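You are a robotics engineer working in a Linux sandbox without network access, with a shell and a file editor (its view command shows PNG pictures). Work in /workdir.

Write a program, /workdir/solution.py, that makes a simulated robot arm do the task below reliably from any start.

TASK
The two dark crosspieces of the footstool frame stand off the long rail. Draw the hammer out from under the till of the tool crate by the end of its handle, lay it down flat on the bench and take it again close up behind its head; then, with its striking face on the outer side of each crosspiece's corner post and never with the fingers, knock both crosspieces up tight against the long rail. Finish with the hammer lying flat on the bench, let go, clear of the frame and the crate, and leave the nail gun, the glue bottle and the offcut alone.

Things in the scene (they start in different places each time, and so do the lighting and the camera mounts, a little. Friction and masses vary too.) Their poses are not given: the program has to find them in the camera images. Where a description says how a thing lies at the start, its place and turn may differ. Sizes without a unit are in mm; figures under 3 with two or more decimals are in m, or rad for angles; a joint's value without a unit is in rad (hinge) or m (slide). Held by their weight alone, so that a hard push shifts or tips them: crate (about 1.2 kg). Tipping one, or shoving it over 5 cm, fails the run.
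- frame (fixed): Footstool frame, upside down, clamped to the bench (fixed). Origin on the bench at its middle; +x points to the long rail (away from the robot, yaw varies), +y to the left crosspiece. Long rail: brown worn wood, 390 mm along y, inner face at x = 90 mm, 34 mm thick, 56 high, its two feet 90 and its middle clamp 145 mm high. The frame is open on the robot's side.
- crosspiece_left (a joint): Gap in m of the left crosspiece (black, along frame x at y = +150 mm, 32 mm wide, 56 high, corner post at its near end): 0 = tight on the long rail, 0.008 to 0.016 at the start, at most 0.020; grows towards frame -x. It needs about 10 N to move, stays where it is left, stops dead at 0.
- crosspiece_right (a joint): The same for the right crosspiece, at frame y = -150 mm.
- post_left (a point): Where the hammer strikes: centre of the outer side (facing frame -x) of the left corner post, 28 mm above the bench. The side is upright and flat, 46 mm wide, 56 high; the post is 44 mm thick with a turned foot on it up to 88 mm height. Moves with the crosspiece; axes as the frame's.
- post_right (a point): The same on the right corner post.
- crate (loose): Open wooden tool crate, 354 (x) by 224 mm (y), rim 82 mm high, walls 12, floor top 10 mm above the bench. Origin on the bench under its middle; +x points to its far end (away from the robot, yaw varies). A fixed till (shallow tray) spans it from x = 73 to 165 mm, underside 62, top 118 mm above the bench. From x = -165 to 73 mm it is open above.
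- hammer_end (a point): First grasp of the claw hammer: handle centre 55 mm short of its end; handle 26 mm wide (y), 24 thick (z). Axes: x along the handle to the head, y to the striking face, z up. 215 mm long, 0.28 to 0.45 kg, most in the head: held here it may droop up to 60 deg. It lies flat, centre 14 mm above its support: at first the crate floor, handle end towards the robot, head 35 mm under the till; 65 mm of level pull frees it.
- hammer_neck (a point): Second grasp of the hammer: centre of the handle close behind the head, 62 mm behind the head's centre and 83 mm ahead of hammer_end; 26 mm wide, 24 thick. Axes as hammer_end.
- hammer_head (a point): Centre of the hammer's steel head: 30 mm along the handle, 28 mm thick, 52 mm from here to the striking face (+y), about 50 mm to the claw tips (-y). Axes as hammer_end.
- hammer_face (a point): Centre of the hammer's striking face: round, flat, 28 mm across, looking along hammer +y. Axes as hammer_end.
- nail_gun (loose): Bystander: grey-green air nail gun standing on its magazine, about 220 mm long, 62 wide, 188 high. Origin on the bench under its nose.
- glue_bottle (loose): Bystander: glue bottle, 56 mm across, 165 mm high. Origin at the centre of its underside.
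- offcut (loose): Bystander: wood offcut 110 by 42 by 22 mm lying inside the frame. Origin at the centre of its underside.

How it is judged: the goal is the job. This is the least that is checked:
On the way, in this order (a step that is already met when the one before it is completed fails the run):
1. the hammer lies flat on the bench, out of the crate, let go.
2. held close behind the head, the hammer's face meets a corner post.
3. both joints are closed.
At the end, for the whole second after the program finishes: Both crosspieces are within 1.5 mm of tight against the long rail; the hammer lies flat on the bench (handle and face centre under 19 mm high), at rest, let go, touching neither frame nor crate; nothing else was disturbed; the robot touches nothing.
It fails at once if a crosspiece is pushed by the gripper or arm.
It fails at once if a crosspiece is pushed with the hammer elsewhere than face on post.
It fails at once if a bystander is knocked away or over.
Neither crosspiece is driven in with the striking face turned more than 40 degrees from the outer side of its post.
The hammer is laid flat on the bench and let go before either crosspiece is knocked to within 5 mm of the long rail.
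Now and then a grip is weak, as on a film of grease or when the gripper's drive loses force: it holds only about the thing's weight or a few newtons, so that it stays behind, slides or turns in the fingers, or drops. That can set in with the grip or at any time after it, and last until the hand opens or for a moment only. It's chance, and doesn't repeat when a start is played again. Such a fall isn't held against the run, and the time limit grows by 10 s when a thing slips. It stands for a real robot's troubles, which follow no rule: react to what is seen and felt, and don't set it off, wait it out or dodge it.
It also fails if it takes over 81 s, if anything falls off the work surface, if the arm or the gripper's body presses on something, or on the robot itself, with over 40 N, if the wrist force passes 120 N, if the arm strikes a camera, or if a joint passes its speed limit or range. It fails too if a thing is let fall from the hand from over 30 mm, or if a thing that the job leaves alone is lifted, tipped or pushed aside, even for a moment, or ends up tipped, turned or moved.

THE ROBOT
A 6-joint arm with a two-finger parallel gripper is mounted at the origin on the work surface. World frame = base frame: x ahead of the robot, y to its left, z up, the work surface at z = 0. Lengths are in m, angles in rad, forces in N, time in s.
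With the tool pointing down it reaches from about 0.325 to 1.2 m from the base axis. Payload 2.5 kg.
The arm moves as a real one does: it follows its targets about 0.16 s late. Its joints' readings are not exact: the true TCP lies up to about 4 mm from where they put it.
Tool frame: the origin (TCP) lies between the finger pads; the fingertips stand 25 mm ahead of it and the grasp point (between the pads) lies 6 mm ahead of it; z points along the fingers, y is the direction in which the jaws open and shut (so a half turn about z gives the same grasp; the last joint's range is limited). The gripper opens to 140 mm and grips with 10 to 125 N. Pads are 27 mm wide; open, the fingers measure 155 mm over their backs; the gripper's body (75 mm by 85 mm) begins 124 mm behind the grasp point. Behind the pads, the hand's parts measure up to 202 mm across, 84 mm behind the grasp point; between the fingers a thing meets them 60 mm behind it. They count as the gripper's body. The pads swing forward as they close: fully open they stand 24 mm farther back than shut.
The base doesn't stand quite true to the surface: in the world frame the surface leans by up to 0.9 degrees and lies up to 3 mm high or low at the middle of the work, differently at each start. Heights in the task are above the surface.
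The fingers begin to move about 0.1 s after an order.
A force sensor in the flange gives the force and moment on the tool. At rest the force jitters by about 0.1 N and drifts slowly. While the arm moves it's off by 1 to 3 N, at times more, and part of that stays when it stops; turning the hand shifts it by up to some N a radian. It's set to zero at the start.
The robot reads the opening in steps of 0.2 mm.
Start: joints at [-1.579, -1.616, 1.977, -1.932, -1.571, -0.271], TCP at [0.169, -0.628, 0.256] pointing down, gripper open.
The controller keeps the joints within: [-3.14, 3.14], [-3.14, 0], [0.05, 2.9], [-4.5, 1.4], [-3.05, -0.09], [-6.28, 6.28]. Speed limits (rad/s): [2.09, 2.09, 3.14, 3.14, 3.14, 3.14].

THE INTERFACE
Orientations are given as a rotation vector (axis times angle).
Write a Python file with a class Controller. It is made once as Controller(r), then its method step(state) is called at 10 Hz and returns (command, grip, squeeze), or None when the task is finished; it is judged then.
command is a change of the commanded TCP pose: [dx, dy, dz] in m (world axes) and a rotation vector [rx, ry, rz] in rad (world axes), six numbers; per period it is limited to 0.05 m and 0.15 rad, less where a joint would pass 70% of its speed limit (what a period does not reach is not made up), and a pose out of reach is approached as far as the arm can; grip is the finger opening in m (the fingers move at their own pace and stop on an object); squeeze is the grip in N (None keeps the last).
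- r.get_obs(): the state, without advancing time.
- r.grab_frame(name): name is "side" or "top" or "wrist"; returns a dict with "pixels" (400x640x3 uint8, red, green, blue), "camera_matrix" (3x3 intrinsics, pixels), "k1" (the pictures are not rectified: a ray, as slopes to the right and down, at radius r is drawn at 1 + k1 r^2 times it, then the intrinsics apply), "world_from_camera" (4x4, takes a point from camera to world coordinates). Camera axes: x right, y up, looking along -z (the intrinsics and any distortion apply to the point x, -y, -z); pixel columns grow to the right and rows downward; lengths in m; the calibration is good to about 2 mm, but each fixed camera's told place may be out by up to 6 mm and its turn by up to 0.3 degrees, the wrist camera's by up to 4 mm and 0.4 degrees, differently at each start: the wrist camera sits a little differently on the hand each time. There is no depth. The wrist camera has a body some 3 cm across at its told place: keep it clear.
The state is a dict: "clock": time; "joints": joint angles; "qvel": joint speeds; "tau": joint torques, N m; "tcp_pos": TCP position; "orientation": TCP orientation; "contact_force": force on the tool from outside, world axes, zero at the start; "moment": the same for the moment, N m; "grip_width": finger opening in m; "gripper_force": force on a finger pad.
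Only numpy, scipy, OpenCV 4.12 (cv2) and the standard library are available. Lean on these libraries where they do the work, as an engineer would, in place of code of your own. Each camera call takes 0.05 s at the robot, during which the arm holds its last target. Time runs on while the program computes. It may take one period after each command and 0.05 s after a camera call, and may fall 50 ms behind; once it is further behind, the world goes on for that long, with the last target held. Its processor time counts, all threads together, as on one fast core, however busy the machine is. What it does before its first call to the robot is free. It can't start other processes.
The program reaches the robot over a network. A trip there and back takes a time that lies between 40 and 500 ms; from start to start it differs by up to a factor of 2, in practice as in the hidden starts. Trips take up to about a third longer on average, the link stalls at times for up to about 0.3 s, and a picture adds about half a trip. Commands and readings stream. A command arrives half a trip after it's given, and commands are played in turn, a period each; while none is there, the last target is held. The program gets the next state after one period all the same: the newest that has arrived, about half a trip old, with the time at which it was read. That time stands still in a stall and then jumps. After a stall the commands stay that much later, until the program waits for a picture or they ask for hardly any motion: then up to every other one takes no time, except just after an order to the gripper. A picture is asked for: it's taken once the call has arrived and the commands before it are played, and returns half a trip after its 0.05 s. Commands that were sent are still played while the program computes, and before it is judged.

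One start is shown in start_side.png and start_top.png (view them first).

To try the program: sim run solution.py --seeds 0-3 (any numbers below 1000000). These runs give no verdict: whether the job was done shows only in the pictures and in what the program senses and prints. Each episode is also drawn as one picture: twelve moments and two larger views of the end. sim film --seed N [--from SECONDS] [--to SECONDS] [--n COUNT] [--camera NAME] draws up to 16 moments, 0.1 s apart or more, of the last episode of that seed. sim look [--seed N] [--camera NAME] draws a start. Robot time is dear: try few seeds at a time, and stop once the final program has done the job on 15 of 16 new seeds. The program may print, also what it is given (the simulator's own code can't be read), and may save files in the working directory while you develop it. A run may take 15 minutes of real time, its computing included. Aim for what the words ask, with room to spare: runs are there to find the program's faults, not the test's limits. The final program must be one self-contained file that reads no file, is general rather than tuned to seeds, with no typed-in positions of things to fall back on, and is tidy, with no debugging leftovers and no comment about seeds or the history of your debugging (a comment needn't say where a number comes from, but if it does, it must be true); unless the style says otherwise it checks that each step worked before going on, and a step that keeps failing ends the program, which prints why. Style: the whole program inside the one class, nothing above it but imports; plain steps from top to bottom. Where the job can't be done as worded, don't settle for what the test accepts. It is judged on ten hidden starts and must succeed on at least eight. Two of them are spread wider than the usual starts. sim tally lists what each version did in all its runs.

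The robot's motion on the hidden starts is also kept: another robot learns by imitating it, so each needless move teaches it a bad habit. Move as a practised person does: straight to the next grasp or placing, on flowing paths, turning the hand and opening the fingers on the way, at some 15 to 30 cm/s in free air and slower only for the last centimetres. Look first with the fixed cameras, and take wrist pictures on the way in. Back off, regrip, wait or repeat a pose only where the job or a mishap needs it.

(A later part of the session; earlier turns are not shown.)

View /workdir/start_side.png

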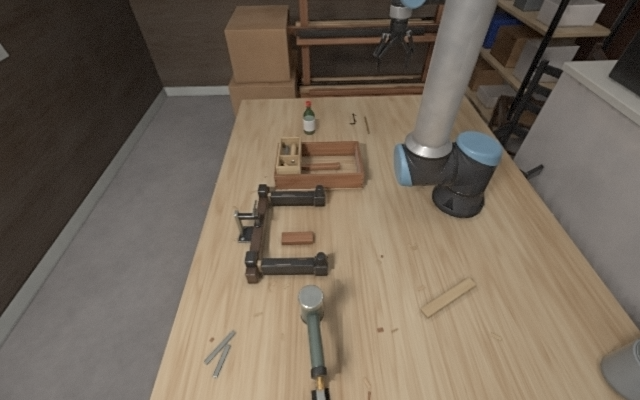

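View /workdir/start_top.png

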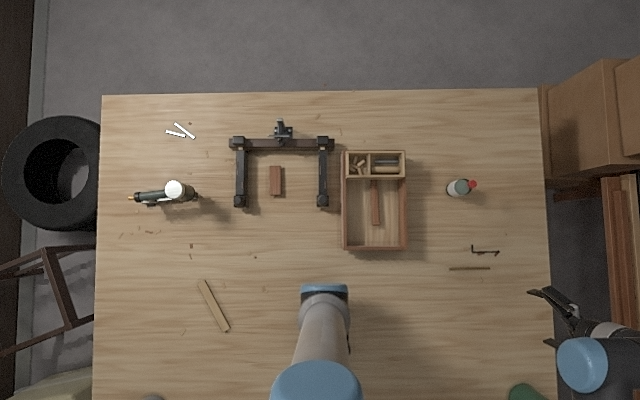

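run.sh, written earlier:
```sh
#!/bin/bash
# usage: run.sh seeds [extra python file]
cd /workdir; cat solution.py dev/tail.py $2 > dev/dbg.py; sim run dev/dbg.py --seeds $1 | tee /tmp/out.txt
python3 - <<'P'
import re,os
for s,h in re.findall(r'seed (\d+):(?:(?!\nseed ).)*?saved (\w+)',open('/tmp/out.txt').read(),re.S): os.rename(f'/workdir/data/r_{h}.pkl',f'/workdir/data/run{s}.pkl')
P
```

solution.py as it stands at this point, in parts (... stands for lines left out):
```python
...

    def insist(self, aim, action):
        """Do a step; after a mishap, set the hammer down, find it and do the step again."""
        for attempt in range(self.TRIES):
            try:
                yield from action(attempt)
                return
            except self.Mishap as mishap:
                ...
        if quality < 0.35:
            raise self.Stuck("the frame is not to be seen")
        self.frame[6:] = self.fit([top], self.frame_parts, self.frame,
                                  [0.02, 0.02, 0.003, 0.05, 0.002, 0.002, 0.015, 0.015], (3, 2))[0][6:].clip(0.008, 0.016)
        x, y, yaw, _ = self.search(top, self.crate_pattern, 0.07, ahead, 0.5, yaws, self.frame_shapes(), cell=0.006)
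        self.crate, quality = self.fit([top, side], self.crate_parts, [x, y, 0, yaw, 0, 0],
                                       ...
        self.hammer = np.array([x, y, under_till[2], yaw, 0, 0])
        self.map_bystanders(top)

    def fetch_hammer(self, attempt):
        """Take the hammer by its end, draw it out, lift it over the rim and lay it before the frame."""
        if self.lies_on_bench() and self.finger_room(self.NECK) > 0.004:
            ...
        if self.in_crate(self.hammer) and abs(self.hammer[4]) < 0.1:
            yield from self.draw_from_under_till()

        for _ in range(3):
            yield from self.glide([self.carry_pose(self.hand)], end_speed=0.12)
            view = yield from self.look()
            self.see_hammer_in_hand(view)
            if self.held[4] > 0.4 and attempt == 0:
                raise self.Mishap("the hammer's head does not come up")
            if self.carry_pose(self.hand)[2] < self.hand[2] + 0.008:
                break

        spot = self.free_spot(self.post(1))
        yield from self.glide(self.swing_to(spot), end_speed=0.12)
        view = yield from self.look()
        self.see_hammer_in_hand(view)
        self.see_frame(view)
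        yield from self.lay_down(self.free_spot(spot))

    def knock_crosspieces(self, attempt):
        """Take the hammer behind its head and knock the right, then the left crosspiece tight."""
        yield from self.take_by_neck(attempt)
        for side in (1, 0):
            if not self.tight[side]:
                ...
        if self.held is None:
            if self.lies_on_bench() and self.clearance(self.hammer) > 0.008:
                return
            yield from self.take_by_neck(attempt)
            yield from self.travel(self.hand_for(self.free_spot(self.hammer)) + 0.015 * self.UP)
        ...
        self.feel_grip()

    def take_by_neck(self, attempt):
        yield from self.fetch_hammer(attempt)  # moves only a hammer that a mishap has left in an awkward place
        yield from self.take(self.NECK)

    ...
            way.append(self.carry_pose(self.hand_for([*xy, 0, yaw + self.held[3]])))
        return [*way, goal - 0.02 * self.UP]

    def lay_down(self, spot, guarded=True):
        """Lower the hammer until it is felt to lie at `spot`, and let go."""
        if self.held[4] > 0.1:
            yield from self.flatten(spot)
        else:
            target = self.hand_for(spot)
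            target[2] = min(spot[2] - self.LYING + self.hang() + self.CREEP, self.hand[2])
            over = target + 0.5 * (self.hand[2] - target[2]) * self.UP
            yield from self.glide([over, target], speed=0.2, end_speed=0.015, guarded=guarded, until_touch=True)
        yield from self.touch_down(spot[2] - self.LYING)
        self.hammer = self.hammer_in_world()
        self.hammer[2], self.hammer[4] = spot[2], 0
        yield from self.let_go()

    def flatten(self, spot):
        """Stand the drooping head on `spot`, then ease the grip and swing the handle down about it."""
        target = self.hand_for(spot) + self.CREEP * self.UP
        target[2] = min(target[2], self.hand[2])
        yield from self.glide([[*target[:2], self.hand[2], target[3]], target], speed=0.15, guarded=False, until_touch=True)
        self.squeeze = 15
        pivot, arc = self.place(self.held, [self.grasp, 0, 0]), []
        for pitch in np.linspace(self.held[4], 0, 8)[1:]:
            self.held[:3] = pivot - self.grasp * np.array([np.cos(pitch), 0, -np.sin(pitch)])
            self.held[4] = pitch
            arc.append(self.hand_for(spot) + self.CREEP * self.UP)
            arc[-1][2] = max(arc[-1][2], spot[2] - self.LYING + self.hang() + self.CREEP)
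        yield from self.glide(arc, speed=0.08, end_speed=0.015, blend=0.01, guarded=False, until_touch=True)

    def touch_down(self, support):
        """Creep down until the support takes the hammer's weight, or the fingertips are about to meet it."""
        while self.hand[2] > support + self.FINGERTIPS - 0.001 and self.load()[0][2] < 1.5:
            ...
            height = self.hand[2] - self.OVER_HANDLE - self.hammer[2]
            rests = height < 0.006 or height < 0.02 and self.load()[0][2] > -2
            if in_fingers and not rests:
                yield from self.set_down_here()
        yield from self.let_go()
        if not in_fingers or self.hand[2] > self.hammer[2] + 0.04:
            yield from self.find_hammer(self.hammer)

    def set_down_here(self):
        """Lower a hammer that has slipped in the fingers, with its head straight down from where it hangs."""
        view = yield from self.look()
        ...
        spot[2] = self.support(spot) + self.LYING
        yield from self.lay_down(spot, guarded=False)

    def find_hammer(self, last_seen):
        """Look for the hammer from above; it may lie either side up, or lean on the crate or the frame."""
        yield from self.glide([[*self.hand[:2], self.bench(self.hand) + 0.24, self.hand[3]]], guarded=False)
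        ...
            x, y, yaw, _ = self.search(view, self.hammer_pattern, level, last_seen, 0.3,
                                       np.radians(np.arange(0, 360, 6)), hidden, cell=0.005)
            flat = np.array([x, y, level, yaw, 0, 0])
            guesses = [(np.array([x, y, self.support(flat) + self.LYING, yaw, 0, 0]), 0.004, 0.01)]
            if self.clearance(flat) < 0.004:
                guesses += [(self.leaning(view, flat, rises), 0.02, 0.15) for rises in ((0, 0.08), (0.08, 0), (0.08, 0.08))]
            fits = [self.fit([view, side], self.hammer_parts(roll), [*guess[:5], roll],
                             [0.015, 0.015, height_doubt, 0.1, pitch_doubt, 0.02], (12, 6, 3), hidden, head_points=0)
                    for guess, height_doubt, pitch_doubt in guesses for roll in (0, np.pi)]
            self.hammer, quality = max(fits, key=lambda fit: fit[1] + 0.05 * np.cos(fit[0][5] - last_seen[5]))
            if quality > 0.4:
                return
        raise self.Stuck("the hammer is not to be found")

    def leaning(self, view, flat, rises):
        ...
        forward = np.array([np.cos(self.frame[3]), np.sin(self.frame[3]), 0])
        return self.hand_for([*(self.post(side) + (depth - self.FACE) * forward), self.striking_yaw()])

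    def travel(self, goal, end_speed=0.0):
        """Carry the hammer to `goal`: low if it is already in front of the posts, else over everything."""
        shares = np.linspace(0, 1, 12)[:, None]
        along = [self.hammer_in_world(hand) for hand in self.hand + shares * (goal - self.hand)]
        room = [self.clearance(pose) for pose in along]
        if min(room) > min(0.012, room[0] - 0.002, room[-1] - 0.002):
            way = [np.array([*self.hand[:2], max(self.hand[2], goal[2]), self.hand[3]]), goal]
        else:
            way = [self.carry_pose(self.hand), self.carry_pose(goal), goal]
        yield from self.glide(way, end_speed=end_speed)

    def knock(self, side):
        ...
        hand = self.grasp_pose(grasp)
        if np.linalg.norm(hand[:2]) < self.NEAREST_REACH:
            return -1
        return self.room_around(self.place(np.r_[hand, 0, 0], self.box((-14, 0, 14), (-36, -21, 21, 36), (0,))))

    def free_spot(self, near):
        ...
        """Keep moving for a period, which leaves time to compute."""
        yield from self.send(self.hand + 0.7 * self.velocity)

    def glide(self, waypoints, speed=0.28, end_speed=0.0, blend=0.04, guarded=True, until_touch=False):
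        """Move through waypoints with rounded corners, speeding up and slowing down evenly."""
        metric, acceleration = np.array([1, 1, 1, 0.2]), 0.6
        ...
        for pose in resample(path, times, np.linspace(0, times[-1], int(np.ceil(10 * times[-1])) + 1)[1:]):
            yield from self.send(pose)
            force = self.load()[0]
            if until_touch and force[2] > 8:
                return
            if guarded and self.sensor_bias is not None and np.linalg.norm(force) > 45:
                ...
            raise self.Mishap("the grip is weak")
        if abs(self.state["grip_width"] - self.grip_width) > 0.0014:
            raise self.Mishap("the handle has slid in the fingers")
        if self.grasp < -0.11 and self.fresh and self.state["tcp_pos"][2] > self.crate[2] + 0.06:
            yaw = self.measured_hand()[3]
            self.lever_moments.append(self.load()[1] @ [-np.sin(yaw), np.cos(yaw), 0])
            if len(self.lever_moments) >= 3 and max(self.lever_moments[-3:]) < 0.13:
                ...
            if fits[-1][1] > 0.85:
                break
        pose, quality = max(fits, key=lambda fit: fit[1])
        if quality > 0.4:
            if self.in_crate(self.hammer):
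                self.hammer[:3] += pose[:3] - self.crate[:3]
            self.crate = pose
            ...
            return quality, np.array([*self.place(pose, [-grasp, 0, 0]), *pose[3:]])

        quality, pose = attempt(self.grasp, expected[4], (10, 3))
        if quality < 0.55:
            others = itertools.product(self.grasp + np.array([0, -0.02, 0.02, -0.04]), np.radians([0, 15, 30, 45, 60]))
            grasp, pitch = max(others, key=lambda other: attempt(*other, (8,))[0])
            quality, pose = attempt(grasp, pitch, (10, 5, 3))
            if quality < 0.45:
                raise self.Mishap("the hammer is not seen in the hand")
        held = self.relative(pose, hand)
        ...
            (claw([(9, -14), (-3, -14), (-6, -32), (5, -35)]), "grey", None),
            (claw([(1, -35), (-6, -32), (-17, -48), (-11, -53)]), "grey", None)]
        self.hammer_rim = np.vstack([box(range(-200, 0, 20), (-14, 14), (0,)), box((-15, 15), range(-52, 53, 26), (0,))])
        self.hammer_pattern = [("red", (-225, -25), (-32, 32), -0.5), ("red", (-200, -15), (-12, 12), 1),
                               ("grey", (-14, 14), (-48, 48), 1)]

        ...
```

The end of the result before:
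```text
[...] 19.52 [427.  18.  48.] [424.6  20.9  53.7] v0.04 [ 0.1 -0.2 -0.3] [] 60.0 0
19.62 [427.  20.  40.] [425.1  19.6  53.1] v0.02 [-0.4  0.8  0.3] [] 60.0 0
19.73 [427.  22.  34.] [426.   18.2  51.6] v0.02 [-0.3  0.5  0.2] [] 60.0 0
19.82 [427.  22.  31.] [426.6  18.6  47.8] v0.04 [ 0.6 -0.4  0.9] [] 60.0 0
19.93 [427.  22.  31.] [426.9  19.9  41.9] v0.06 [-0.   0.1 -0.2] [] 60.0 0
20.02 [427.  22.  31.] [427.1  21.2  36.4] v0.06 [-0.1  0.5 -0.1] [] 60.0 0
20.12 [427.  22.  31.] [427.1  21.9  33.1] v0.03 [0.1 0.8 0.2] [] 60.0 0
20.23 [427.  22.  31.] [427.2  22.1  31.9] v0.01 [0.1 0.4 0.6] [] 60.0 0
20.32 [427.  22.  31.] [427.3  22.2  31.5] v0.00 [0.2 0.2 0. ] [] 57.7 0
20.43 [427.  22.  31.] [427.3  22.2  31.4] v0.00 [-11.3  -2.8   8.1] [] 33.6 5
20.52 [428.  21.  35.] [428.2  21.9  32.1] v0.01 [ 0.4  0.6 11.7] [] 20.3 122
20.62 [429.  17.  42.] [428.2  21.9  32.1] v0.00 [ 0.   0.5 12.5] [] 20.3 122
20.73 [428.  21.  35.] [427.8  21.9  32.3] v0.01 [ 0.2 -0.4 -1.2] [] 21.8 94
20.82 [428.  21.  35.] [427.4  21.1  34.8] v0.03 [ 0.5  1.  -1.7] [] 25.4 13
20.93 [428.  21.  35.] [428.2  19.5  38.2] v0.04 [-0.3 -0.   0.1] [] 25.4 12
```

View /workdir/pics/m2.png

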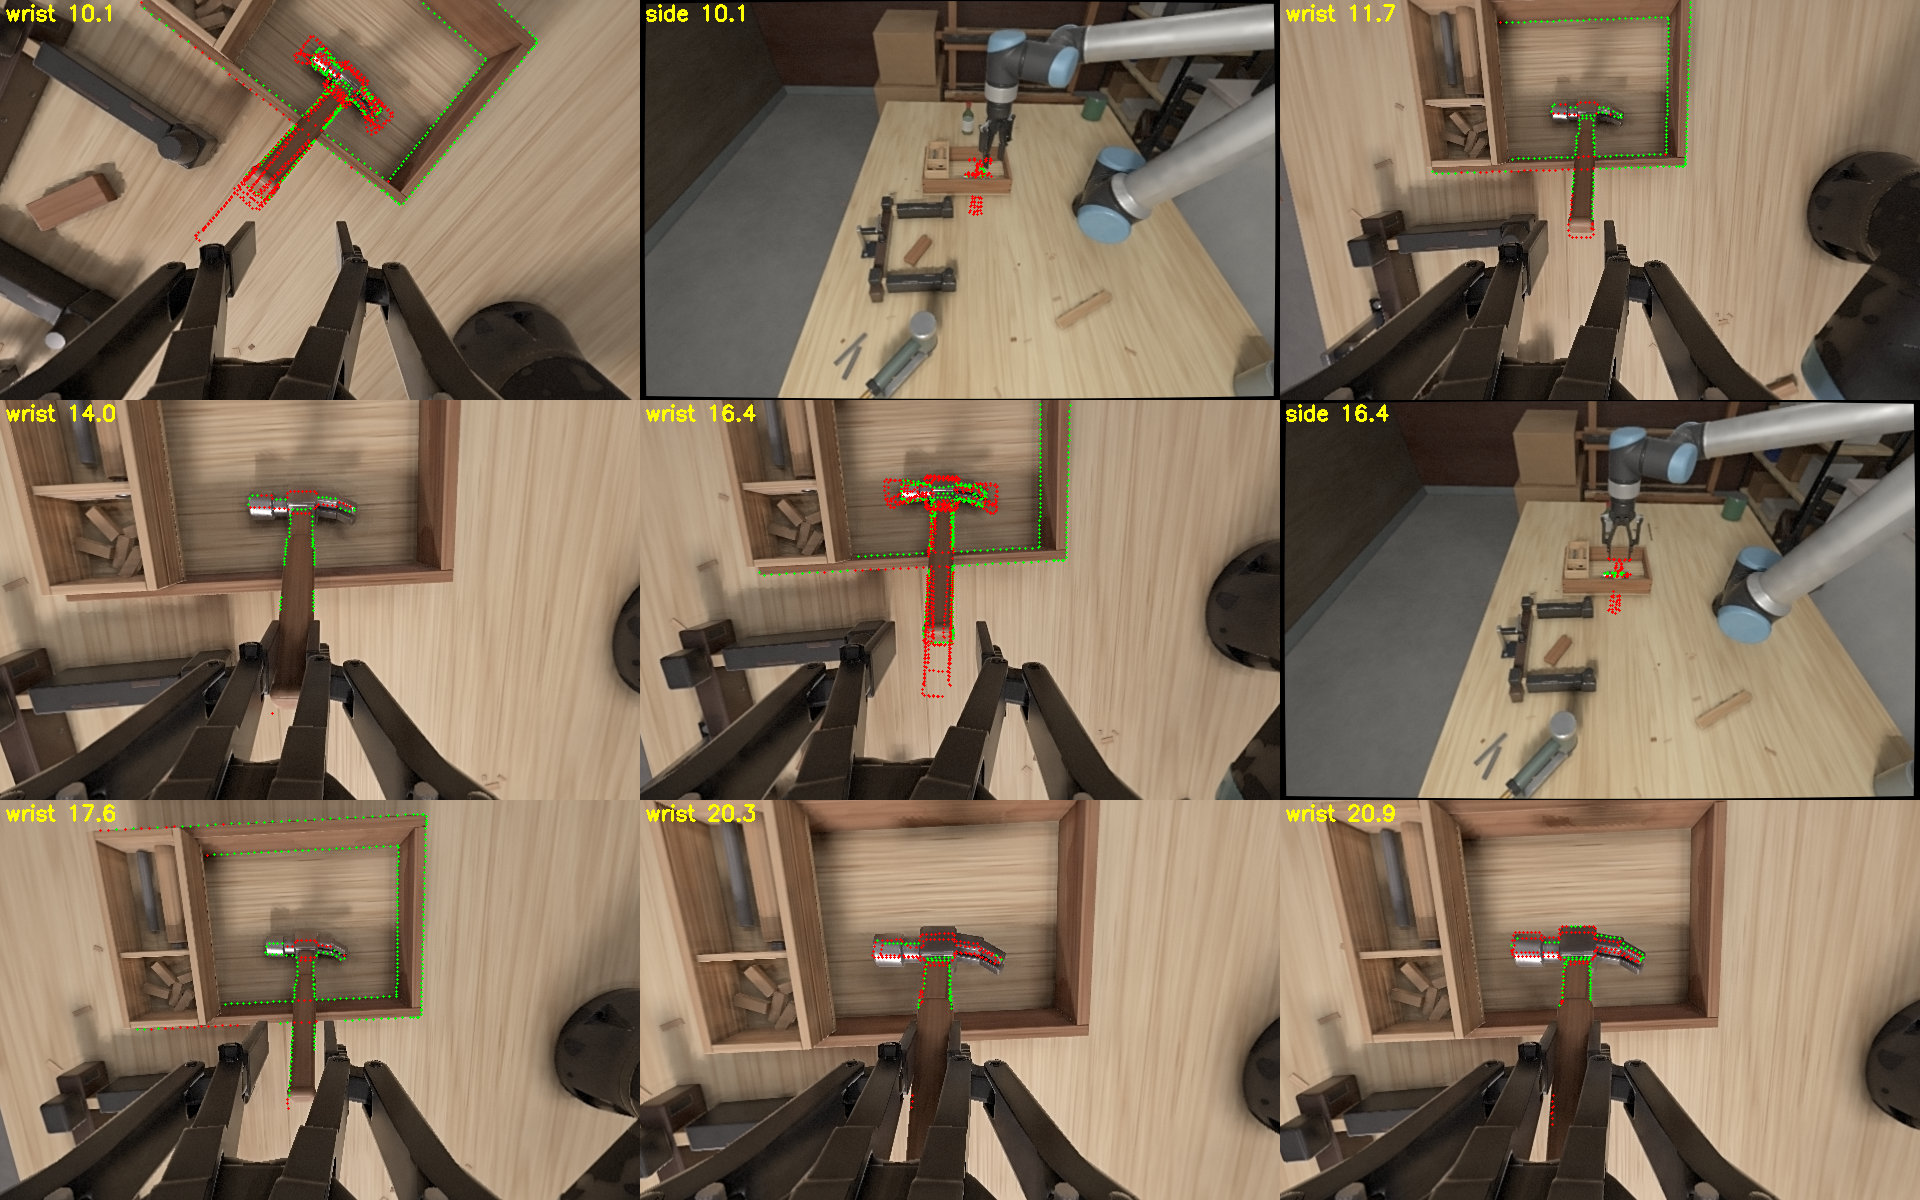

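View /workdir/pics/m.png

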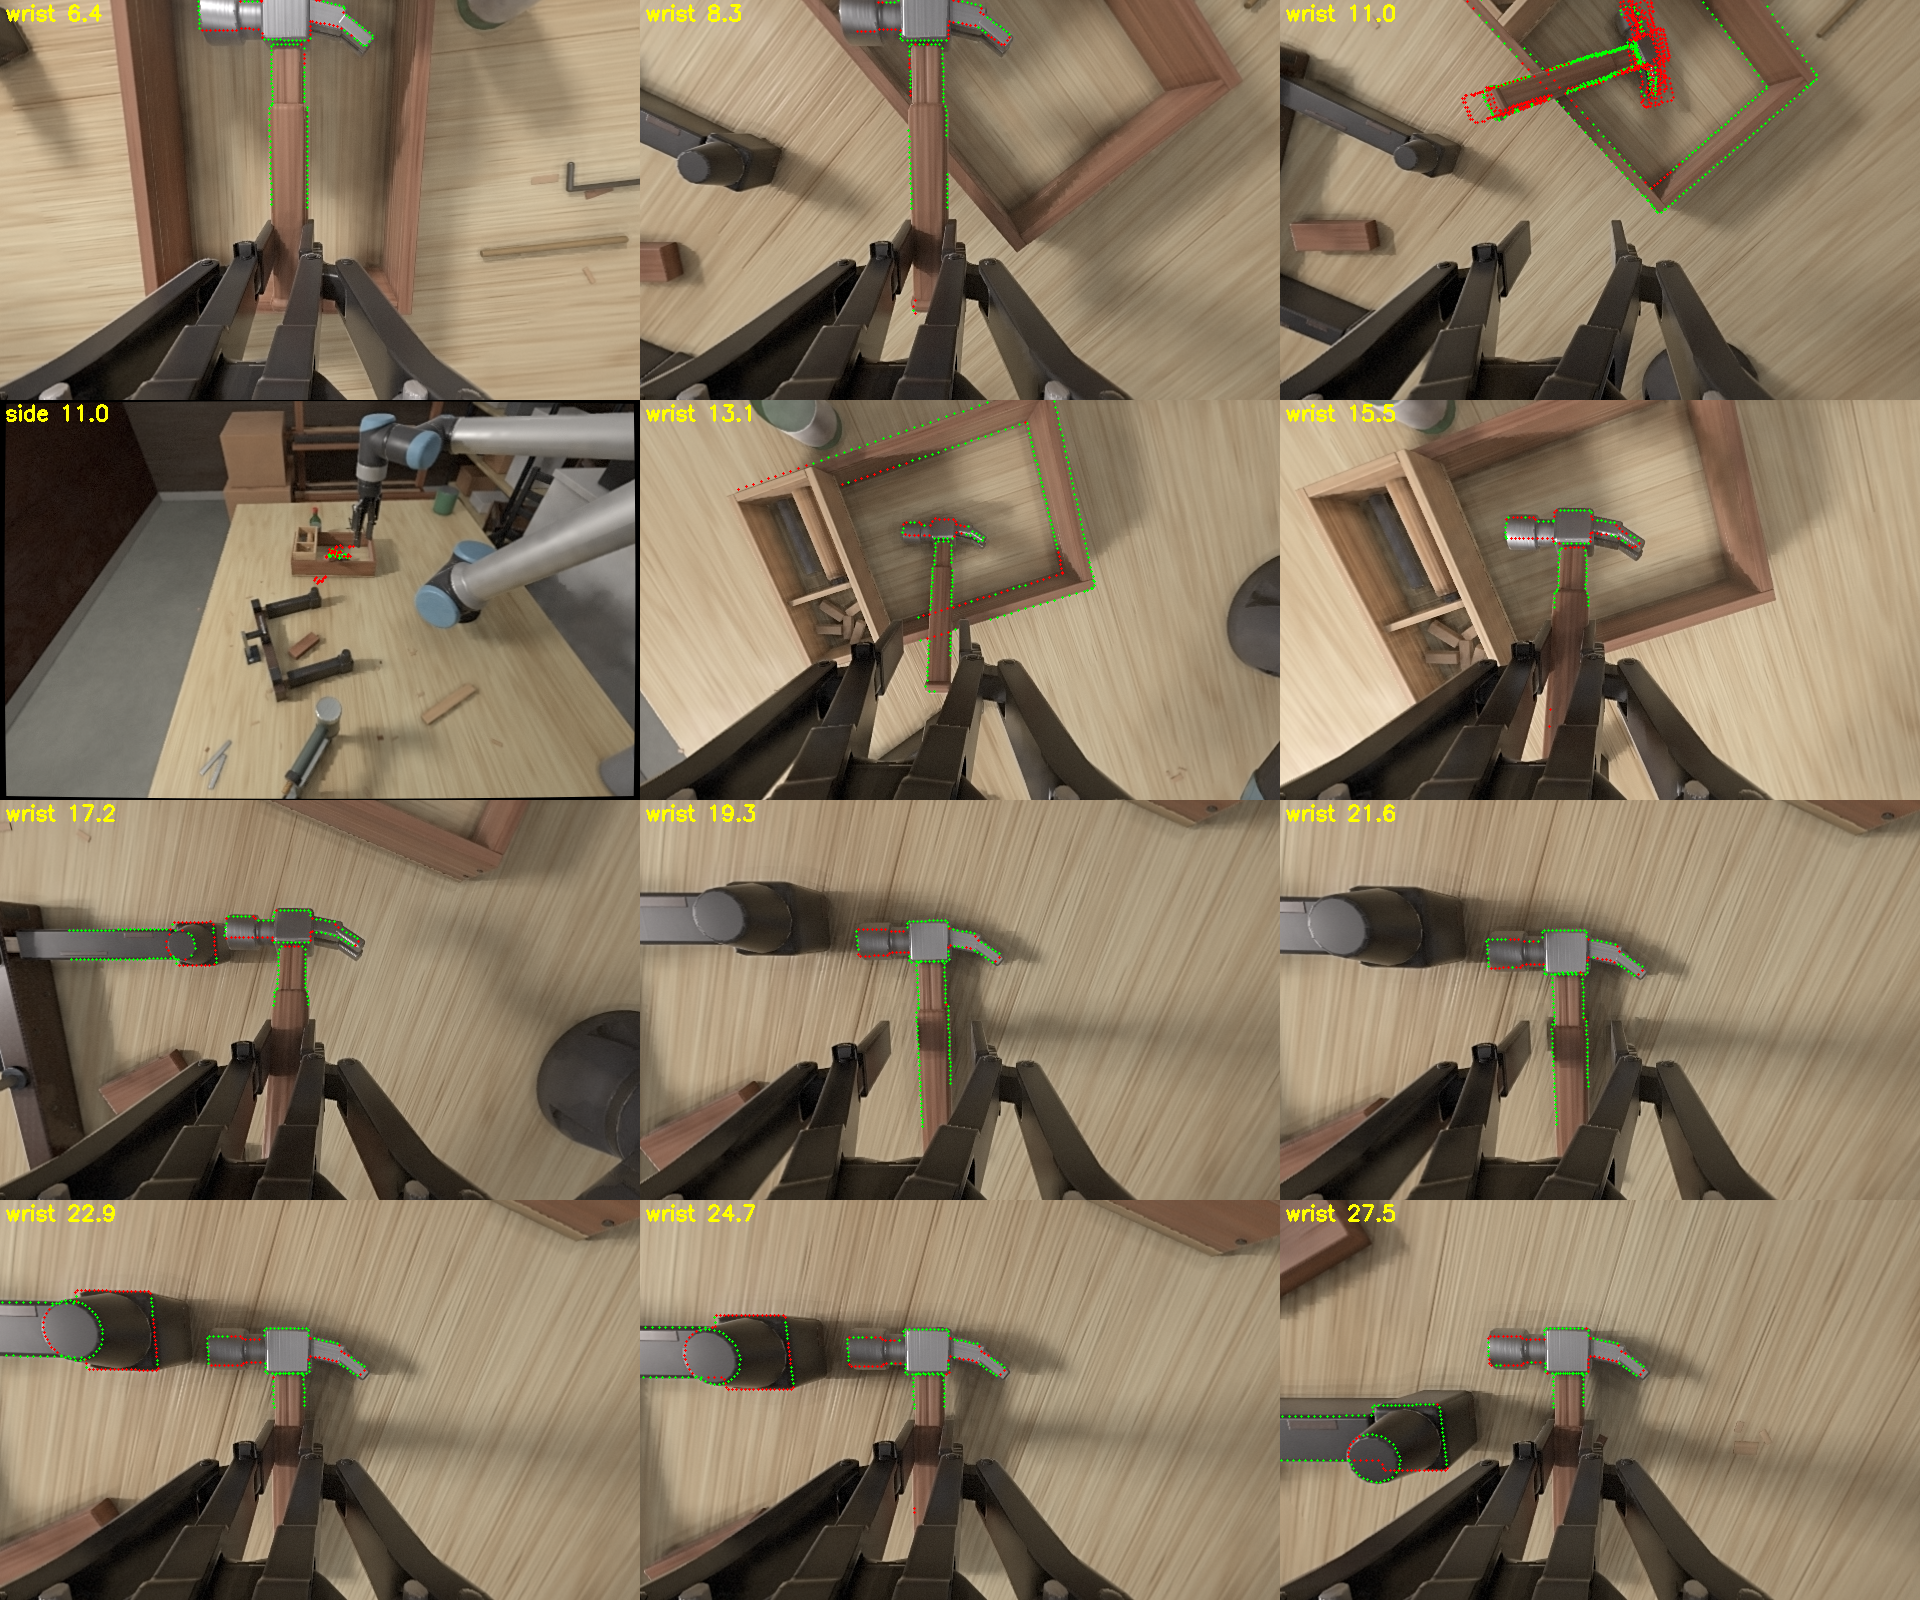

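```bash
cd /workdir; python3 - <<'E'
s=open('solution.py').read()
def rep(a,b):
    global s
    assert a in s,a
    s=s.replace(a,b)
def between(a,b,new):
    global s
    i=s.index(a);j=s.index(b,i);s=s[:i]+new+s[j:]
between("        for _ in range(3):\n            yield from self.glide([self.carry_pose","        spot = self.free_spot(self.post(1))",'''        yield from self.glide([self.carry_pose(self.hand)], end_speed=0.12)
        view = yield from self.look()
        tilt = self.held[4]
        self.see_hammer_in_hand(view)
        if self.held[4] > tilt + 0.4:
            raise self.Mishap("the hammer's head does not come up")
        if self.carry_pose(self.hand)[2] > self.hand[2] + 0.008:
            yield from self.glide([self.carry_pose(self.hand)], end_speed=0.12)

''')
rep("    def fetch_hammer(self, attempt):","    def fetch_hammer(self):")
rep("self.fetch_hammer(attempt)","self.fetch_hammer()")
s=s.replace("(self, attempt):","(self):").replace("take_by_neck(attempt)","take_by_neck()").replace("action(attempt)","action()").replace("for attempt in range(self.TRIES)","for _ in range(self.TRIES)")
between("    def lay_down","    def touch_down",'''    def lay_down(self, spot, guarded=True):
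        """Lower the hammer until it is felt to lie at `spot`, and let go."""
        support = spot[2] - self.LYING

        def just_over():
            hand = self.hand_for(spot)
            return np.array([*hand[:2], min(support + self.hang() + self.CREEP, self.hand[2]), hand[3]])

        target = just_over()
        over = target + 0.5 * (self.hand[2] - target[2]) * self.UP
        yield from self.glide([over, target], speed=0.2, end_speed=0.015, guarded=guarded, until_force=8)
        if abs(self.held[4]) > 0.1:
            # A tilted hammer stands on its low end and turns between the pads as the hand comes down.
            pivot, arc = self.place(self.held, [self.grasp, 0, 0]), []
            for pitch in np.linspace(self.held[4], 0, 8)[1:]:
                self.held[:3] = pivot - self.grasp * np.array([np.cos(pitch), 0, -np.sin(pitch)])
                self.held[4] = pitch
                arc.append(just_over())
            yield from self.glide(arc, speed=0.06, end_speed=0.015, blend=0.01, guarded=False, until_force=35)
        yield from self.touch_down(support)
        self.hammer = self.hammer_in_world()
        self.hammer[2], self.hammer[4] = spot[2], 0
        yield from self.let_go()

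''')
rep("guarded=True, until_touch=False","guarded=True, until_force=np.inf")
rep("if until_touch and force[2] > 8:","if force[2] > until_force:")
between("    def set_down_here","    def find_hammer",'''    def set_down_slipped(self):
        """Lay a hammer that has slipped in the fingers down where it is or, if there is no room, before the frame."""
        view = yield from self.look()
        with contextlib.suppress(self.Mishap):
            self.see_hammer_in_hand(view)
        spot = self.hammer_in_world()
        spot[2], spot[4] = self.support(spot) + self.LYING, 0
        if self.clearance(spot) < 0.004 or self.room_around(self.place(spot, self.finger_rim + (self.grasp, 0, 0))) < 0.004:
            hangs_free = self.load()[0][2] < -2.2 and self.hand[2] - self.hang() > spot[2] - self.LYING + 0.005
            if not hangs_free:
                return
            spot = self.free_spot(spot)
            yield from self.travel(self.hand_for(spot) + 0.04 * self.UP, guarded=False)
        if self.state["grip_width"] > 0.012:
            yield from self.lay_down(spot, guarded=False)

''')
rep("self.set_down_here()","self.set_down_slipped()")
rep("def travel(self, goal, end_speed=0.0):","def travel(self, goal, end_speed=0.0, guarded=True):")
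rep("        yield from self.glide(way, end_speed=end_speed)","        yield from self.glide(way, end_speed=end_speed, guarded=guarded)")
rep("if min(room) > min(0.012, room[0] - 0.002, room[-1] - 0.002):","if min(room) > max(min(0.012, room[0] - 0.002, room[-1] - 0.002), 0.002):")
rep("self.box((-14, 0, 14), (-36, -21, 21, 36), (0,))))","self.finger_rim))")
rep("        self.hammer_pattern = ","        self.finger_rim = box((-14, 0, 14), (-36, -21, 21, 36), (0,))\n        self.hammer_pattern = ")
rep('''            return -1
''','''            return -1
        if hand[2] - self.FINGERTIPS > self.bench(hand) + 0.1:
            return 1
''')
between("            guesses = [(np.array([x, y, self.support(flat)","            fits = [self.fit([view, side]",'''            axis = self.place(flat, np.linspace((0, 0, 0), (-0.2, 0, 0), 30))
            if all(self.in_crate(point) for point in axis) or self.room_around(axis) > 0.004:
                guesses = [(np.array([x, y, self.support(flat) + self.LYING, yaw, 0, 0]), 0.004, 0.01)]
            else:
                guesses = [(self.leaning(view, flat, rises), 0.02, 0.15)
                           for rises in ((0, 0.07), (0, 0.14), (0.07, 0), (0.07, 0.07))]
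''')
rep("if quality > 0.4:\n                return\n","if quality > 0.35:\n                return\n")
rep('''        if self.grasp < -0.11 and self.fresh and self.state["tcp_pos"][2] > self.crate[2] + 0.06:
''','''        aloft = self.state["tcp_pos"][2] > self.hammer[2] + 0.04
        if aloft and self.fresh and self.grasp < -0.11 and abs(self.held[4]) < 0.2:
''')
rep("if quality < 0.55:","if quality < 0.55 * np.cos(pose[4]):")
rep("if quality < 0.45:","if quality < 0.45 * np.cos(pose[4]):")
rep("[0][6:].clip(0.008, 0.016)","[0][6:].clip(0.010, 0.015)")
open('solution.py','w').write(s)
E
cat > dev/plan.py <<'E'
PLAN = {'c9861e':('weak', 0.35), 'ace2a3':('drop', 0.4), 'a065e1':('drop', 0.58), '7752a8':('drop', 0.15)}
E
dev/run.sh 1-4 dev/f1.py | grep -v "^    0.0" | cut -c1-130
```

```text
seed 1: ran (26.27 s, 0.07 s of it while the program computed)
  peaks (forces smoothed over 0.04 s; joint_speed as a share of its limit): {'wrist_N': 45.08, 'joint_speed': 0.42}
  printed:
    saved c9861e
    3.1 crate q=0.92 n=118 [ 451.  -281.6    2.5   -7.2    0.     0. ] d [-1.1 -2.7  1.4  0.3  0.   0. ] 48ms
    3.2 hammer q=1.00 n=74 [ 558.9 -310.3   26.6   -7.1    0.     0. ] d [0.9 1.6 0.  0.5 0.  0. ] 51ms
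    5.8 hammer* q=0.80 n=159 [ 351.9 -280.7   30.2   -7.4    1.2    0.1] d [-0.8  3.6 -0.1 -0.3  1.2  0.1] 43ms
    6.8 hammer* q=0.71 n=161 [ 349.3 -280.7  103.7   -7.6   -0.1    0.2] d [-0.6  0.2 -0.1 -0.3 -0.1  0.1] 32ms
    7.7 INJECT weak 0.35
    7.7 s, trying to fetch the hammer: the handle has slid in the fingers
    8.2 settled load [-0.3  1.  -3.9] gaps [11.5 10.2]
    8.6 hammer* q=0.43 n=153 [ 366.5 -120.4  126.8  -46.9    8.4    0.3] d [-1.6  1.2 -1.1  1.3  8.4  0.1] 40ms
    8.6 hammer* q=0.86 n=147 [ 366.9 -120.6  127.6  -47.    11.5    0.2] d [-1.3  1.  -0.3  1.2 -3.5  0.1] 56ms
    touch after 0.0 mm creep, actual -10.5; held [141.5   3.4 -18.1] [0.6 0.  0.2] bench felt 22.5 model 1.9
    12.4 hammer q=0.89 n=201 [421.4 -78.8  12.7 -73.1  -0.    0.3] d [-1.3  0.2 -3.2 -0.1 -0.   0. ] 56ms
    14.2 hammer* q=0.87 n=123 [412.4  -9.1  24.3 -72.7   1.9   0.3] d [3.2 2.7 0.4 0.5 1.9 0.1] 43ms
    14.2 tops q=0.65 n=101 [600.  151.5   0.1  16.9  -0.    0.   11.5  10.2] d [ 0.3 -5.9 -0.1 -0.   0.   0.   0.   0. ] 68ms
    15.2 settled load [-10.8  -4.8  -1.5] gaps [11.5 10.2]
    15.9 hammer* q=0.86 n=124 [444.6  10.7  28.  -73.    2.3   0.4] d [0.  0.1 0.3 0.1 2.3 0.1] 39ms
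    15.9 tops q=0.72 n=117 [604.  152.4  -0.2  16.9  -0.    0.   11.5  -0. ] d [ 4.1  0.9 -0.2 -0.   0.   0.   0.  -0. ] 64ms
    16.9 settled load [-41.1 -13.3   4.5] gaps [11.5 -0. ]
    18.8 hammer* q=0.84 n=120 [364.5 244.   25.7 -73.4   3.2   0.4] d [ 0.4 -0.   0.  -0.3  3.2  0.1] 41ms
    18.8 tops q=0.80 n=117 [602.9 152.3  -1.6  16.8  -0.    0.   11.5   0. ] d [-1.2 -0.1  0.1 -0.1  0.  -0.   0.   0. ] 68ms
    19.8 settled load [-15.6  -4.8  -0.9] gaps [11.5  0. ]
    20.7 hammer* q=0.78 n=121 [357.  297.4  25.7 -73.1   2.6   0.5] d [ 0.1 -0.2  0.2  0.   2.6  0.1] 40ms
    20.7 tops q=0.72 n=116 [606.8 152.9  -1.9  16.8  -0.    0.   -0.    0. ] d [ 3.9  0.6  0.2  0.   0.   0.  -0.   0. ] 72ms
    21.7 settled load [-42.8 -10.7   4.9] gaps [-0.  0.]
    touch after 10.4 mm creep, actual 7.5; held [ 60.4   4.6 -17.5] [ 0.3 -0.   0.5] bench felt 0.3 model -2.2
    24.4 hammer q=0.93 n=146 [376.4 238.8  13.  -75.6   0.    0.5] d [-0.7 -1.4  1.2  0.6  0.   0. ] 53ms
    Done: both crosspieces are tight and the hammer lies on the bench.
seed 2: ran (29.33 s, 0.18 s of it while the program computed)
  peaks (forces smoothed over 0.04 s; joint_speed as a share of its limit): {'wrist_N': 58.19, 'joint_speed': 0.47}
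  printed:
    saved ace2a3
    3.4 crate q=0.93 n=115 [ 505.4 -190.9   -2.4    0.6    0.     0. ] d [-6.3 -2.1 -0.6 -0.1  0.   0. ] 58ms
    3.5 hammer q=0.80 n=74 [ 612.3 -184.2   21.6   -2.9   -0.    -0. ] d [ 3.  -2.6  0.  -0.6 -0.  -0. ] 63ms
    6.0 hammer* q=0.88 n=165 [ 405.1 -178.    25.6   -2.7    0.6   -0.1] d [-2.1 -0.4 -0.   0.2  0.6 -0.1] 38ms
    6.9 hammer* q=0.84 n=158 [ 403.6 -177.9   98.9   -3.     1.1   -0. ] d [-0.2  0.4 -0.3 -0.3  1.1  0.1] 38ms
    7.8 INJECT drop 0.4
    7.9 s, trying to fetch the hammer: the handle has slid in the fingers
    8.3 settled load [ 0.4 -0.5 -0.2] gaps [10. 14.]
    8.7 hammer* q=0.05 n=163 [419.3 -29.4 123.7 -51.    4.3   0. ] d [ 0.4 -1.5 -0.2 -1.4  4.3  0. ] 42ms
    8.7 hammer* q=0.36 n=145 [416.2 -25.9 124.6 -49.7  27.7  -0.1] d [-2.8  2.   0.7 -0.2 -2.3 -0.1] 55ms
    10.1 crate q=0.91 n=184 [ 503.5 -190.2   -3.3    0.7   -0.    -0. ] d [-1.9  0.7 -0.9  0.1 -0.  -0. ] 44ms
    10.1 hammer q=0.43 n=141 [ 460.7 -150.5   36.3  -76.6   45.1   -0.1] d [ 1.1  9.8 14.   1.8 23.5 -0.1] 76ms
    10.1 hammer q=0.42 n=143 [ 460.6 -149.7   40.5  -76.6   44.2  179.9] d [ 1.1 10.6 18.2  1.8 22.7 -0.1] 91ms
    10.1 hammer q=0.56 n=131 [ 460.8 -151.1   24.5  -76.7   49.9   -0.1] d [ 1.2  9.2  2.1  2.2  7.7 -0.1] 93ms
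    10.1 hammer q=0.35 n=127 [ 460.7 -150.8   23.9  -76.7   49.9  180. ] d [1.2 9.5 1.5 2.2 7.8 0. ] 76ms
    10.1 hammer q=0.54 n=149 [ 455.8 -147.7   86.2  -80.1  -27.     0. ] d [-2.8  1.4 -6.2 -2.5 -6.7  0. ] 72ms
    10.1 hammer q=0.42 n=154 [ 457.6 -144.9   99.3  -78.8  -29.6  180. ] d [-1.   4.2  6.9 -1.2 -9.2  0. ] 84ms
    10.1 hammer q=0.44 n=159 [ 459.1 -138.   111.1  -75.7   16.7   -0.1] d [ 0.6 11.1 18.7  2.3 16.7 -0.1] 88ms
    10.1 hammer q=0.28 n=157 [ 459.1 -137.   110.2  -75.7   17.4  180.1] d [ 0.5 12.1 17.9  2.3 17.4  0.1] 84ms
    11.7 crate q=0.92 n=193 [ 505.1 -189.2   -2.8    0.6   -0.    -0. ] d [ 1.6  0.9  0.6 -0.  -0.   0. ] 50ms
    11.8 hammer q=0.82 n=85 [ 462.  -147.8   23.   -76.2   51.    -0.1] d [-0.4  2.4 -2.1  0.5  1.1 -0. ] 59ms
    14.3 hammer* q=0.57 n=97 [440.6 -60.3 211.  -76.1  51.8  -0.1] d [ 0.1 -1.1  0.1  0.2  0.8 -0. ] 36ms
    15.4 hammer* q=0.67 n=112 [477.2  96.7 230.9 -85.6  50.7  -0.2] d [-0.  -1.1  0.2  0.3 -0.3 -0.1] 43ms
    15.4 tops q=0.97 n=87 [675.7 186.7  -2.5   3.8  -0.    0.   10.   14. ] d [-5.9 -1.2 -0.1 -0.1 -0.   0.   0.   0. ] 72ms
    touch after 0.0 mm creep, actual -18.9; held [146.3  -0.3 -17. ] [ 0.5  0.  -0.2] bench felt 26.5 model -2.4
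    19.5 hammer q=0.89 n=208 [478.5  16.5  15.5 -86.7   0.   -0.3] d [-2.9  0.5  3.9 -0.5  0.  -0. ] 56ms
    21.1 hammer* q=0.98 n=121 [473.8  81.5  21.3 -86.3   2.6  -0.2] d [-0.5  1.3 -0.2  0.2  2.6  0. ] 39ms
    21.1 tops q=0.86 n=122 [672.1 187.1  -1.1   3.7  -0.    0.   10.   14. ] d [-3.7  0.4 -0.7 -0.1 -0.   0.   0.   0. ] 72ms
    21.9 settled load [-25.1  -3.2   1.1] gaps [10. 14.]
    23.8 hammer* q=0.98 n=122 [458.4 331.   30.5 -86.6   2.7  -0.2] d [ 0.  -0.1 -0.2 -0.2  2.7  0. ] 41ms
    23.8 tops q=0.80 n=117 [673.4 187.2   2.1   3.5  -0.    0.   10.    0. ] d [ 1.3  0.1 -0.1 -0.1  0.  -0.  -0.   0. ] 78ms
    24.8 settled load [-35.5   0.1   2.8] gaps [10.  0.]
    touch after 10.4 mm creep, actual 6.6; held [ 60.7  -0.4 -17.5] [-0.1  0.  -0.2] bench felt 6.2 model 2.8
    27.6 hammer q=1.00 n=137 [466.8 324.2  18.8 -86.4   0.   -0.2] d [-2.3 -0.5  2.   0.   0.  -0. ] 67ms
    Done: both crosspieces are tight and the hammer lies on the bench.
seed 3: ran (12.77 s, 0.23 s of it while the program computed)
  peaks (forces smoothed over 0.04 s; joint_speed as a share of its limit): {'wrist_N': 21.57, 'joint_speed': 0.44}
  printed:
    saved a065e1
    3.3 crate q=0.77 n=116 [ 505.5 -233.4   -1.3    1.     0.     0. ] d [-1.2  1.9 -0.1 -0.7  0.   0. ] 56ms
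    3.3 crate q=0.74 n=117 [ 505.5 -233.2   -1.1    1.    -0.     0. ] d [-0.9 -5.   0.1 -0.7 -0.   0. ] 60ms
    3.3 crate q=0.78 n=117 [ 505.5 -233.5   -1.4    1.1    0.     0. ] d [-1.4  8.7 -0.2 -0.6  0.  -0. ] 60ms
    3.4 hammer q=0.91 n=74 [ 614.7 -242.3   22.6    1.6   -0.     0. ] d [ 5.2  0.  -0.  -0.1 -0.   0. ] 52ms
    5.9 hammer* q=0.82 n=160 [ 406.7 -246.2   26.2    1.3   -0.9    0.1] d [-1.7  1.1 -0.1 -0.3 -0.9  0.1] 35ms
    6.9 hammer* q=0.71 n=161 [ 405.  -247.2   99.9    1.6   -0.8    0.2] d [-0.1 -0.6 -0.2  0.3 -0.8  0.1] 38ms
    8.2 INJECT drop 0.58
    8.3 s, trying to fetch the hammer: the handle has slid in the fingers
    8.7 settled load [ 0.1  0.1 -0.4] gaps [13.4 12.9]
    10.3 crate q=0.65 n=137 [ 505.4 -239.5   -1.3    0.8   -0.     0. ] d [-0.1 -5.9  0.2 -0.2 -0.  -0. ] 44ms
    10.3 crate q=0.51 n=140 [ 505.4 -235.2   -1.     1.     0.     0. ] d [ 0.1 -8.6  0.4 -0.1 -0.   0. ] 44ms
    10.3 crate q=0.64 n=138 [ 505.4 -240.9   -1.4    0.9    0.    -0. ] d [-0.2 -0.3  0.1 -0.2 -0.  -0. ] 48ms
    10.3 hammer q=0.22 n=91 [ 437.8 -129.3   22.9  181.6    0.     0. ] d [-0.1  7.3  0.1  1.6  0.   0. ] 68ms
    10.3 hammer q=0.23 n=70 [ 436.6 -143.7   22.9  182.1   -0.   180. ] d [-1.3 -7.1  0.1  2.1 -0.   0. ] 72ms
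    10.3 hammer q=0.14 n=42 [338.4 -90.6  25.   90.5  19.3   0. ] d [  0.5 -19.    1.2  -1.6  -1.4   0. ] 88ms
    10.3 hammer q=0.26 n=31 [343.6 -92.9  25.7  91.1  19.1 180. ] d [  5.7 -21.3   1.9  -0.9  -1.6   0. ] 64ms
    10.3 hammer q=0.11 n=54 [328.2 -91.2  27.1  92.5  37.4   0. ] d [ -9.7 -19.6   3.3  -1.9  -1.8   0. ] 88ms
    10.3 hammer q=0.26 n=39 [338.9 -97.   26.9  93.3  37.2 180. ] d [  0.9 -25.4   3.1  -1.2  -2.    0. ] 68ms
    10.3 hammer q=0.30 n=27 [350.1 -82.1  93.6  87.5 -18.7  -0. ] d [  5.5 -13.1  -0.2  -0.7   0.4  -0. ] 72ms
    10.3 hammer q=0.28 n=29 [345.4 -82.6  95.1  87.9 -18.7 180. ] d [  0.8 -13.7   1.3  -0.2   0.4  -0. ] 63ms
    10.3 hammer q=0.24 n=34 [347.2 -84.   94.2  88.7  -0.3  -0. ] d [  2.6 -15.    0.4  -1.3  -0.3  -0. ] 68ms
    10.3 hammer q=0.23 n=35 [348.  -84.8  95.4  89.1  -0.6 180. ] d [  3.4 -15.8   1.6  -0.9  -0.6   0. ] 68ms
    Stopped: the hammer is not to be found
seed 4: ran (33.27 s, 0.38 s of it while the program computed)
  peaks (forces smoothed over 0.04 s; joint_speed as a share of its limit): {'wrist_N': 41.99, 'joint_speed': 0.45}
  printed:
    saved 7752a8
    3.5 crate q=0.88 n=114 [ 580.3 -193.9    0.8    6.3    0.     0. ] d [ 1.  -0.2  0.7 -0.   0.   0. ] 40ms
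    3.6 hammer q=0.78 n=74 [ 689.7 -182.4   24.9    5.1   -0.    -0. ] d [ 2.   3.7  0.   1.8 -0.  -0. ] 52ms
    6.6 hammer* q=0.89 n=151 [ 482.4 -200.2   28.7    5.1   -0.5   -0.1] d [-0.7  1.6  0.1  0.1 -0.5 -0. ] 45ms
    7.6 hammer* q=0.78 n=154 [ 479.6 -201.5  102.1    5.3   -0.6   -0. ] d [-0.1 -0.7 -0.1  0.1 -0.6  0. ] 34ms
    8.2 INJECT drop 0.15
    8.3 s, trying to fetch the hammer: the handle has slid in the fingers
    8.7 settled load [0.2 0.5 0.2] gaps [10.  11.6]
    9.0 hammer* q=0.00 n=177 [ 446.9 -113.9  126.5  -21.     1.6    0. ] d [-0.9  0.  -0.2  1.7  1.6  0. ] 42ms
    9.0 hammer* q=0.44 n=137 [ 448.7 -113.7  126.5  -20.8   30.    -0.1] d [ 0.9  0.2 -0.2  1.9  0.  -0. ] 52ms
    10.4 crate q=0.85 n=184 [ 581.3 -195.1    2.     6.1    0.     0. ] d [ 1.  -1.2  1.2 -0.2  0.  -0. ] 52ms
    10.4 crate q=0.85 n=184 [ 581.3 -194.8    2.2    6.2    0.     0. ] d [ 1.7 -7.9  1.4 -0.1  0.   0. ] 60ms
    10.4 hammer q=0.75 n=125 [ 575.4 -162.    26.5  -11.3   22.8   -0.3] d [-1.2 -1.9  0.1 -0.   1.3 -0.3] 84ms
    10.4 hammer q=0.58 n=124 [ 575.7 -162.    26.   -11.3   22.9  179.8] d [-0.9 -1.9 -0.5 -0.   1.4 -0.2] 96ms
    10.4 hammer q=0.77 n=126 [ 570.3 -161.1   33.2  -11.6   38.2   -0.4] d [-6.3 -1.1  6.8 -1.3 -3.8 -0.4] 91ms
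    10.4 hammer q=0.58 n=121 [ 570.6 -161.1   30.5  -11.6   41.8  180. ] d [-6.  -1.1  4.1 -1.3 -0.3 -0. ] 95ms
    10.4 hammer q=0.65 n=133 [ 570.6 -161.6   97.1  -11.7  -25.5   -0.1] d [ 5.6 -1.9  0.7  1.  -5.2 -0.1] 95ms
    10.4 hammer q=0.38 n=137 [ 567.7 -161.1  105.2  -11.8  -27.2  179.9] d [ 2.7 -1.4  8.8  0.9 -6.9 -0.1] 103ms
    10.4 hammer q=0.30 n=138 [ 572.6 -162.    82.7  -11.9    1.9   -0.2] d [  7.7  -2.2 -13.7   0.1   1.9  -0.2] 107ms
    10.4 hammer q=0.27 n=145 [ 571.5 -162.1   95.6  -12.1    0.5  180. ] d [ 6.6 -2.3 -0.8 -0.1  0.5  0. ] 107ms
    12.0 crate q=0.86 n=191 [ 581.  -195.     2.3    6.2    0.     0. ] d [-0.3 -0.2  0.1  0.1  0.   0. ] 50ms
    12.1 hammer q=0.94 n=96 [ 570.3 -161.5   33.5  -11.5   38.4   -0.4] d [ 0.3 -0.1  0.2  0.1  0.2 -0. ] 44ms
    13.8 s, trying to fetch the hammer: the handle is not between the fingers
    14.0 settled load [0.7 0.5 0.7] gaps [10.  11.6]
    15.6 crate q=0.85 n=185 [ 581.1 -194.8    2.2    6.2    0.     0. ] d [ 0.   0.3 -0.2 -0.   0.   0. ] 44ms
    15.6 hammer q=0.81 n=125 [ 575.7 -161.7   27.6  -11.4   21.8   -0.2] d [-4.6 -0.5  0.8 -0.6 -0.1 -0.2] 87ms
    15.6 hammer q=0.60 n=123 [ 575.5 -161.9   26.7  -11.6   22.6  179.9] d [-4.8 -0.6 -0.1 -0.7  0.7 -0.1] 87ms
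    15.6 hammer q=0.75 n=120 [ 573.7 -161.1   26.3  -11.1   33.9   -0.3] d [-6.6  0.1 -0.5 -1.8 -9.2 -0.3] 76ms
    15.6 hammer q=0.61 n=124 [ 572.8 -161.1   28.7  -11.2   36.8  179.9] d [-7.6  0.1  1.9 -1.9 -6.3 -0.1] 88ms
    15.6 hammer q=0.55 n=131 [ 574.2 -163.    89.   -12.5  -23.    -0. ] d [ 2.8 -0.1 -7.8  0.5 -2.9 -0. ] 72ms
    15.6 hammer q=0.51 n=132 [ 573.3 -163.    94.6  -12.7  -24.4  179.9] d [ 1.9 -0.1 -2.2  0.4 -4.3 -0.1] 75ms
    15.6 hammer q=0.53 n=138 [ 574.9 -162.5   66.4  -11.8    4.3   -0. ] d [  3.5   0.3 -30.4   0.2   4.3  -0. ] 80ms
    15.6 hammer q=0.27 n=142 [ 575.9 -163.4   80.2  -12.    -0.3  180. ] d [  4.5  -0.5 -16.6  -0.   -0.3   0. ] 84ms
    17.0 crate q=0.84 n=163 [ 580.7 -194.5    2.     6.2    0.     0. ] d [-0.3  0.3 -0.2  0.   0.   0. ] 40ms
    17.0 crate q=0.85 n=162 [ 580.5 -194.2    2.1    6.3    0.     0. ] d [ 0.2 -6.4 -0.1  0.2  0.   0. ] 48ms
    17.0 crate q=0.84 n=165 [ 580.7 -194.7    1.8    6.2    0.     0. ] d [-1.1  7.1 -0.4 -0.   0.   0. ] 56ms
    17.1 hammer q=0.86 n=102 [ 575.8 -161.5   27.6  -11.4   21.6   -0.2] d [ 0.6 -0.4  0.1  0.  -0.2 -0. ] 56ms
    19.5 hammer* q=0.83 n=103 [ 511.6 -146.8  128.8  -11.6   20.7   -0.2] d [-0.6  2.   0.2 -0.2 -0.9  0. ] 32ms
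    21.4 hammer* q=0.79 n=114 [470.6  95.5 148.4 -91.3  23.1  -0.2] d [-1.6  1.  -0.1  0.9  1.5 -0. ] 38ms
    21.4 tops q=0.94 n=101 [681.7 183.7   1.3  -3.3  -0.    0.   10.   11.6] d [-0.5 -0.9 -0.3 -0.1 -0.   0.   0.   0. ] 68ms
    touch after 0.0 mm creep, actual -12.0; held [ 67.6   0.2 -18.3] [ 0.7  0.  -0.2] bench felt 23.6 model 1.6
    23.3 hammer q=0.98 n=164 [470.1  49.1  14.5 -92.8   0.   -0.2] d [-5.3  2.4 -1.  -2.5  0.   0. ] 60ms
    24.7 hammer* q=0.97 n=126 [472.8 110.6  22.3 -92.9   2.3  -0.2] d [0.6 0.4 0.5 0.2 2.3 0.1] 38ms
    24.7 tops q=0.90 n=125 [680.7 184.1   0.3  -3.4  -0.    0.   10.   11.6] d [-1.   0.4 -0.6 -0.1 -0.   0.   0.   0. ] 71ms
    25.5 settled load [-28.    2.6   2.6] gaps [10.  11.6]
    27.4 hammer* q=0.96 n=124 [486.8 354.   28.4 -93.5   2.5  -0.1] d [ 0.  -0.   0.3 -0.1  2.5  0. ] 39ms
    27.4 tops q=0.84 n=119 [680.2 183.2  -0.1  -3.5  -0.    0.   10.    0. ] d [-0.5 -0.9 -0.4 -0.1  0.  -0.   0.   0. ] 75ms
    28.4 settled load [-23.8   3.9   2.3] gaps [10.  0.]
    touch after 11.7 mm creep, actual 8.7; held [ 61.5   0.7 -17.5] [ 0.1  0.  -0.1] bench felt 1.4 model 0.0
    31.5 hammer q=0.99 n=142 [466.5 346.3  14.5 -93.9   0.   -0.1] d [-2.8 -0.3  0.5 -0.4  0.  -0. ] 52ms
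    Done: both crosspieces are tight and the hammer lies on the bench.
seed 1 drawn, picture: /workdir/pics/film_40_1.png
seed 2 drawn, picture: /workdir/pics/film_40_2.png
seed 3 drawn, picture: /workdir/pics/film_40_3.png
seed 4 drawn, picture: /workdir/pics/film_40_4.png
4 run
```

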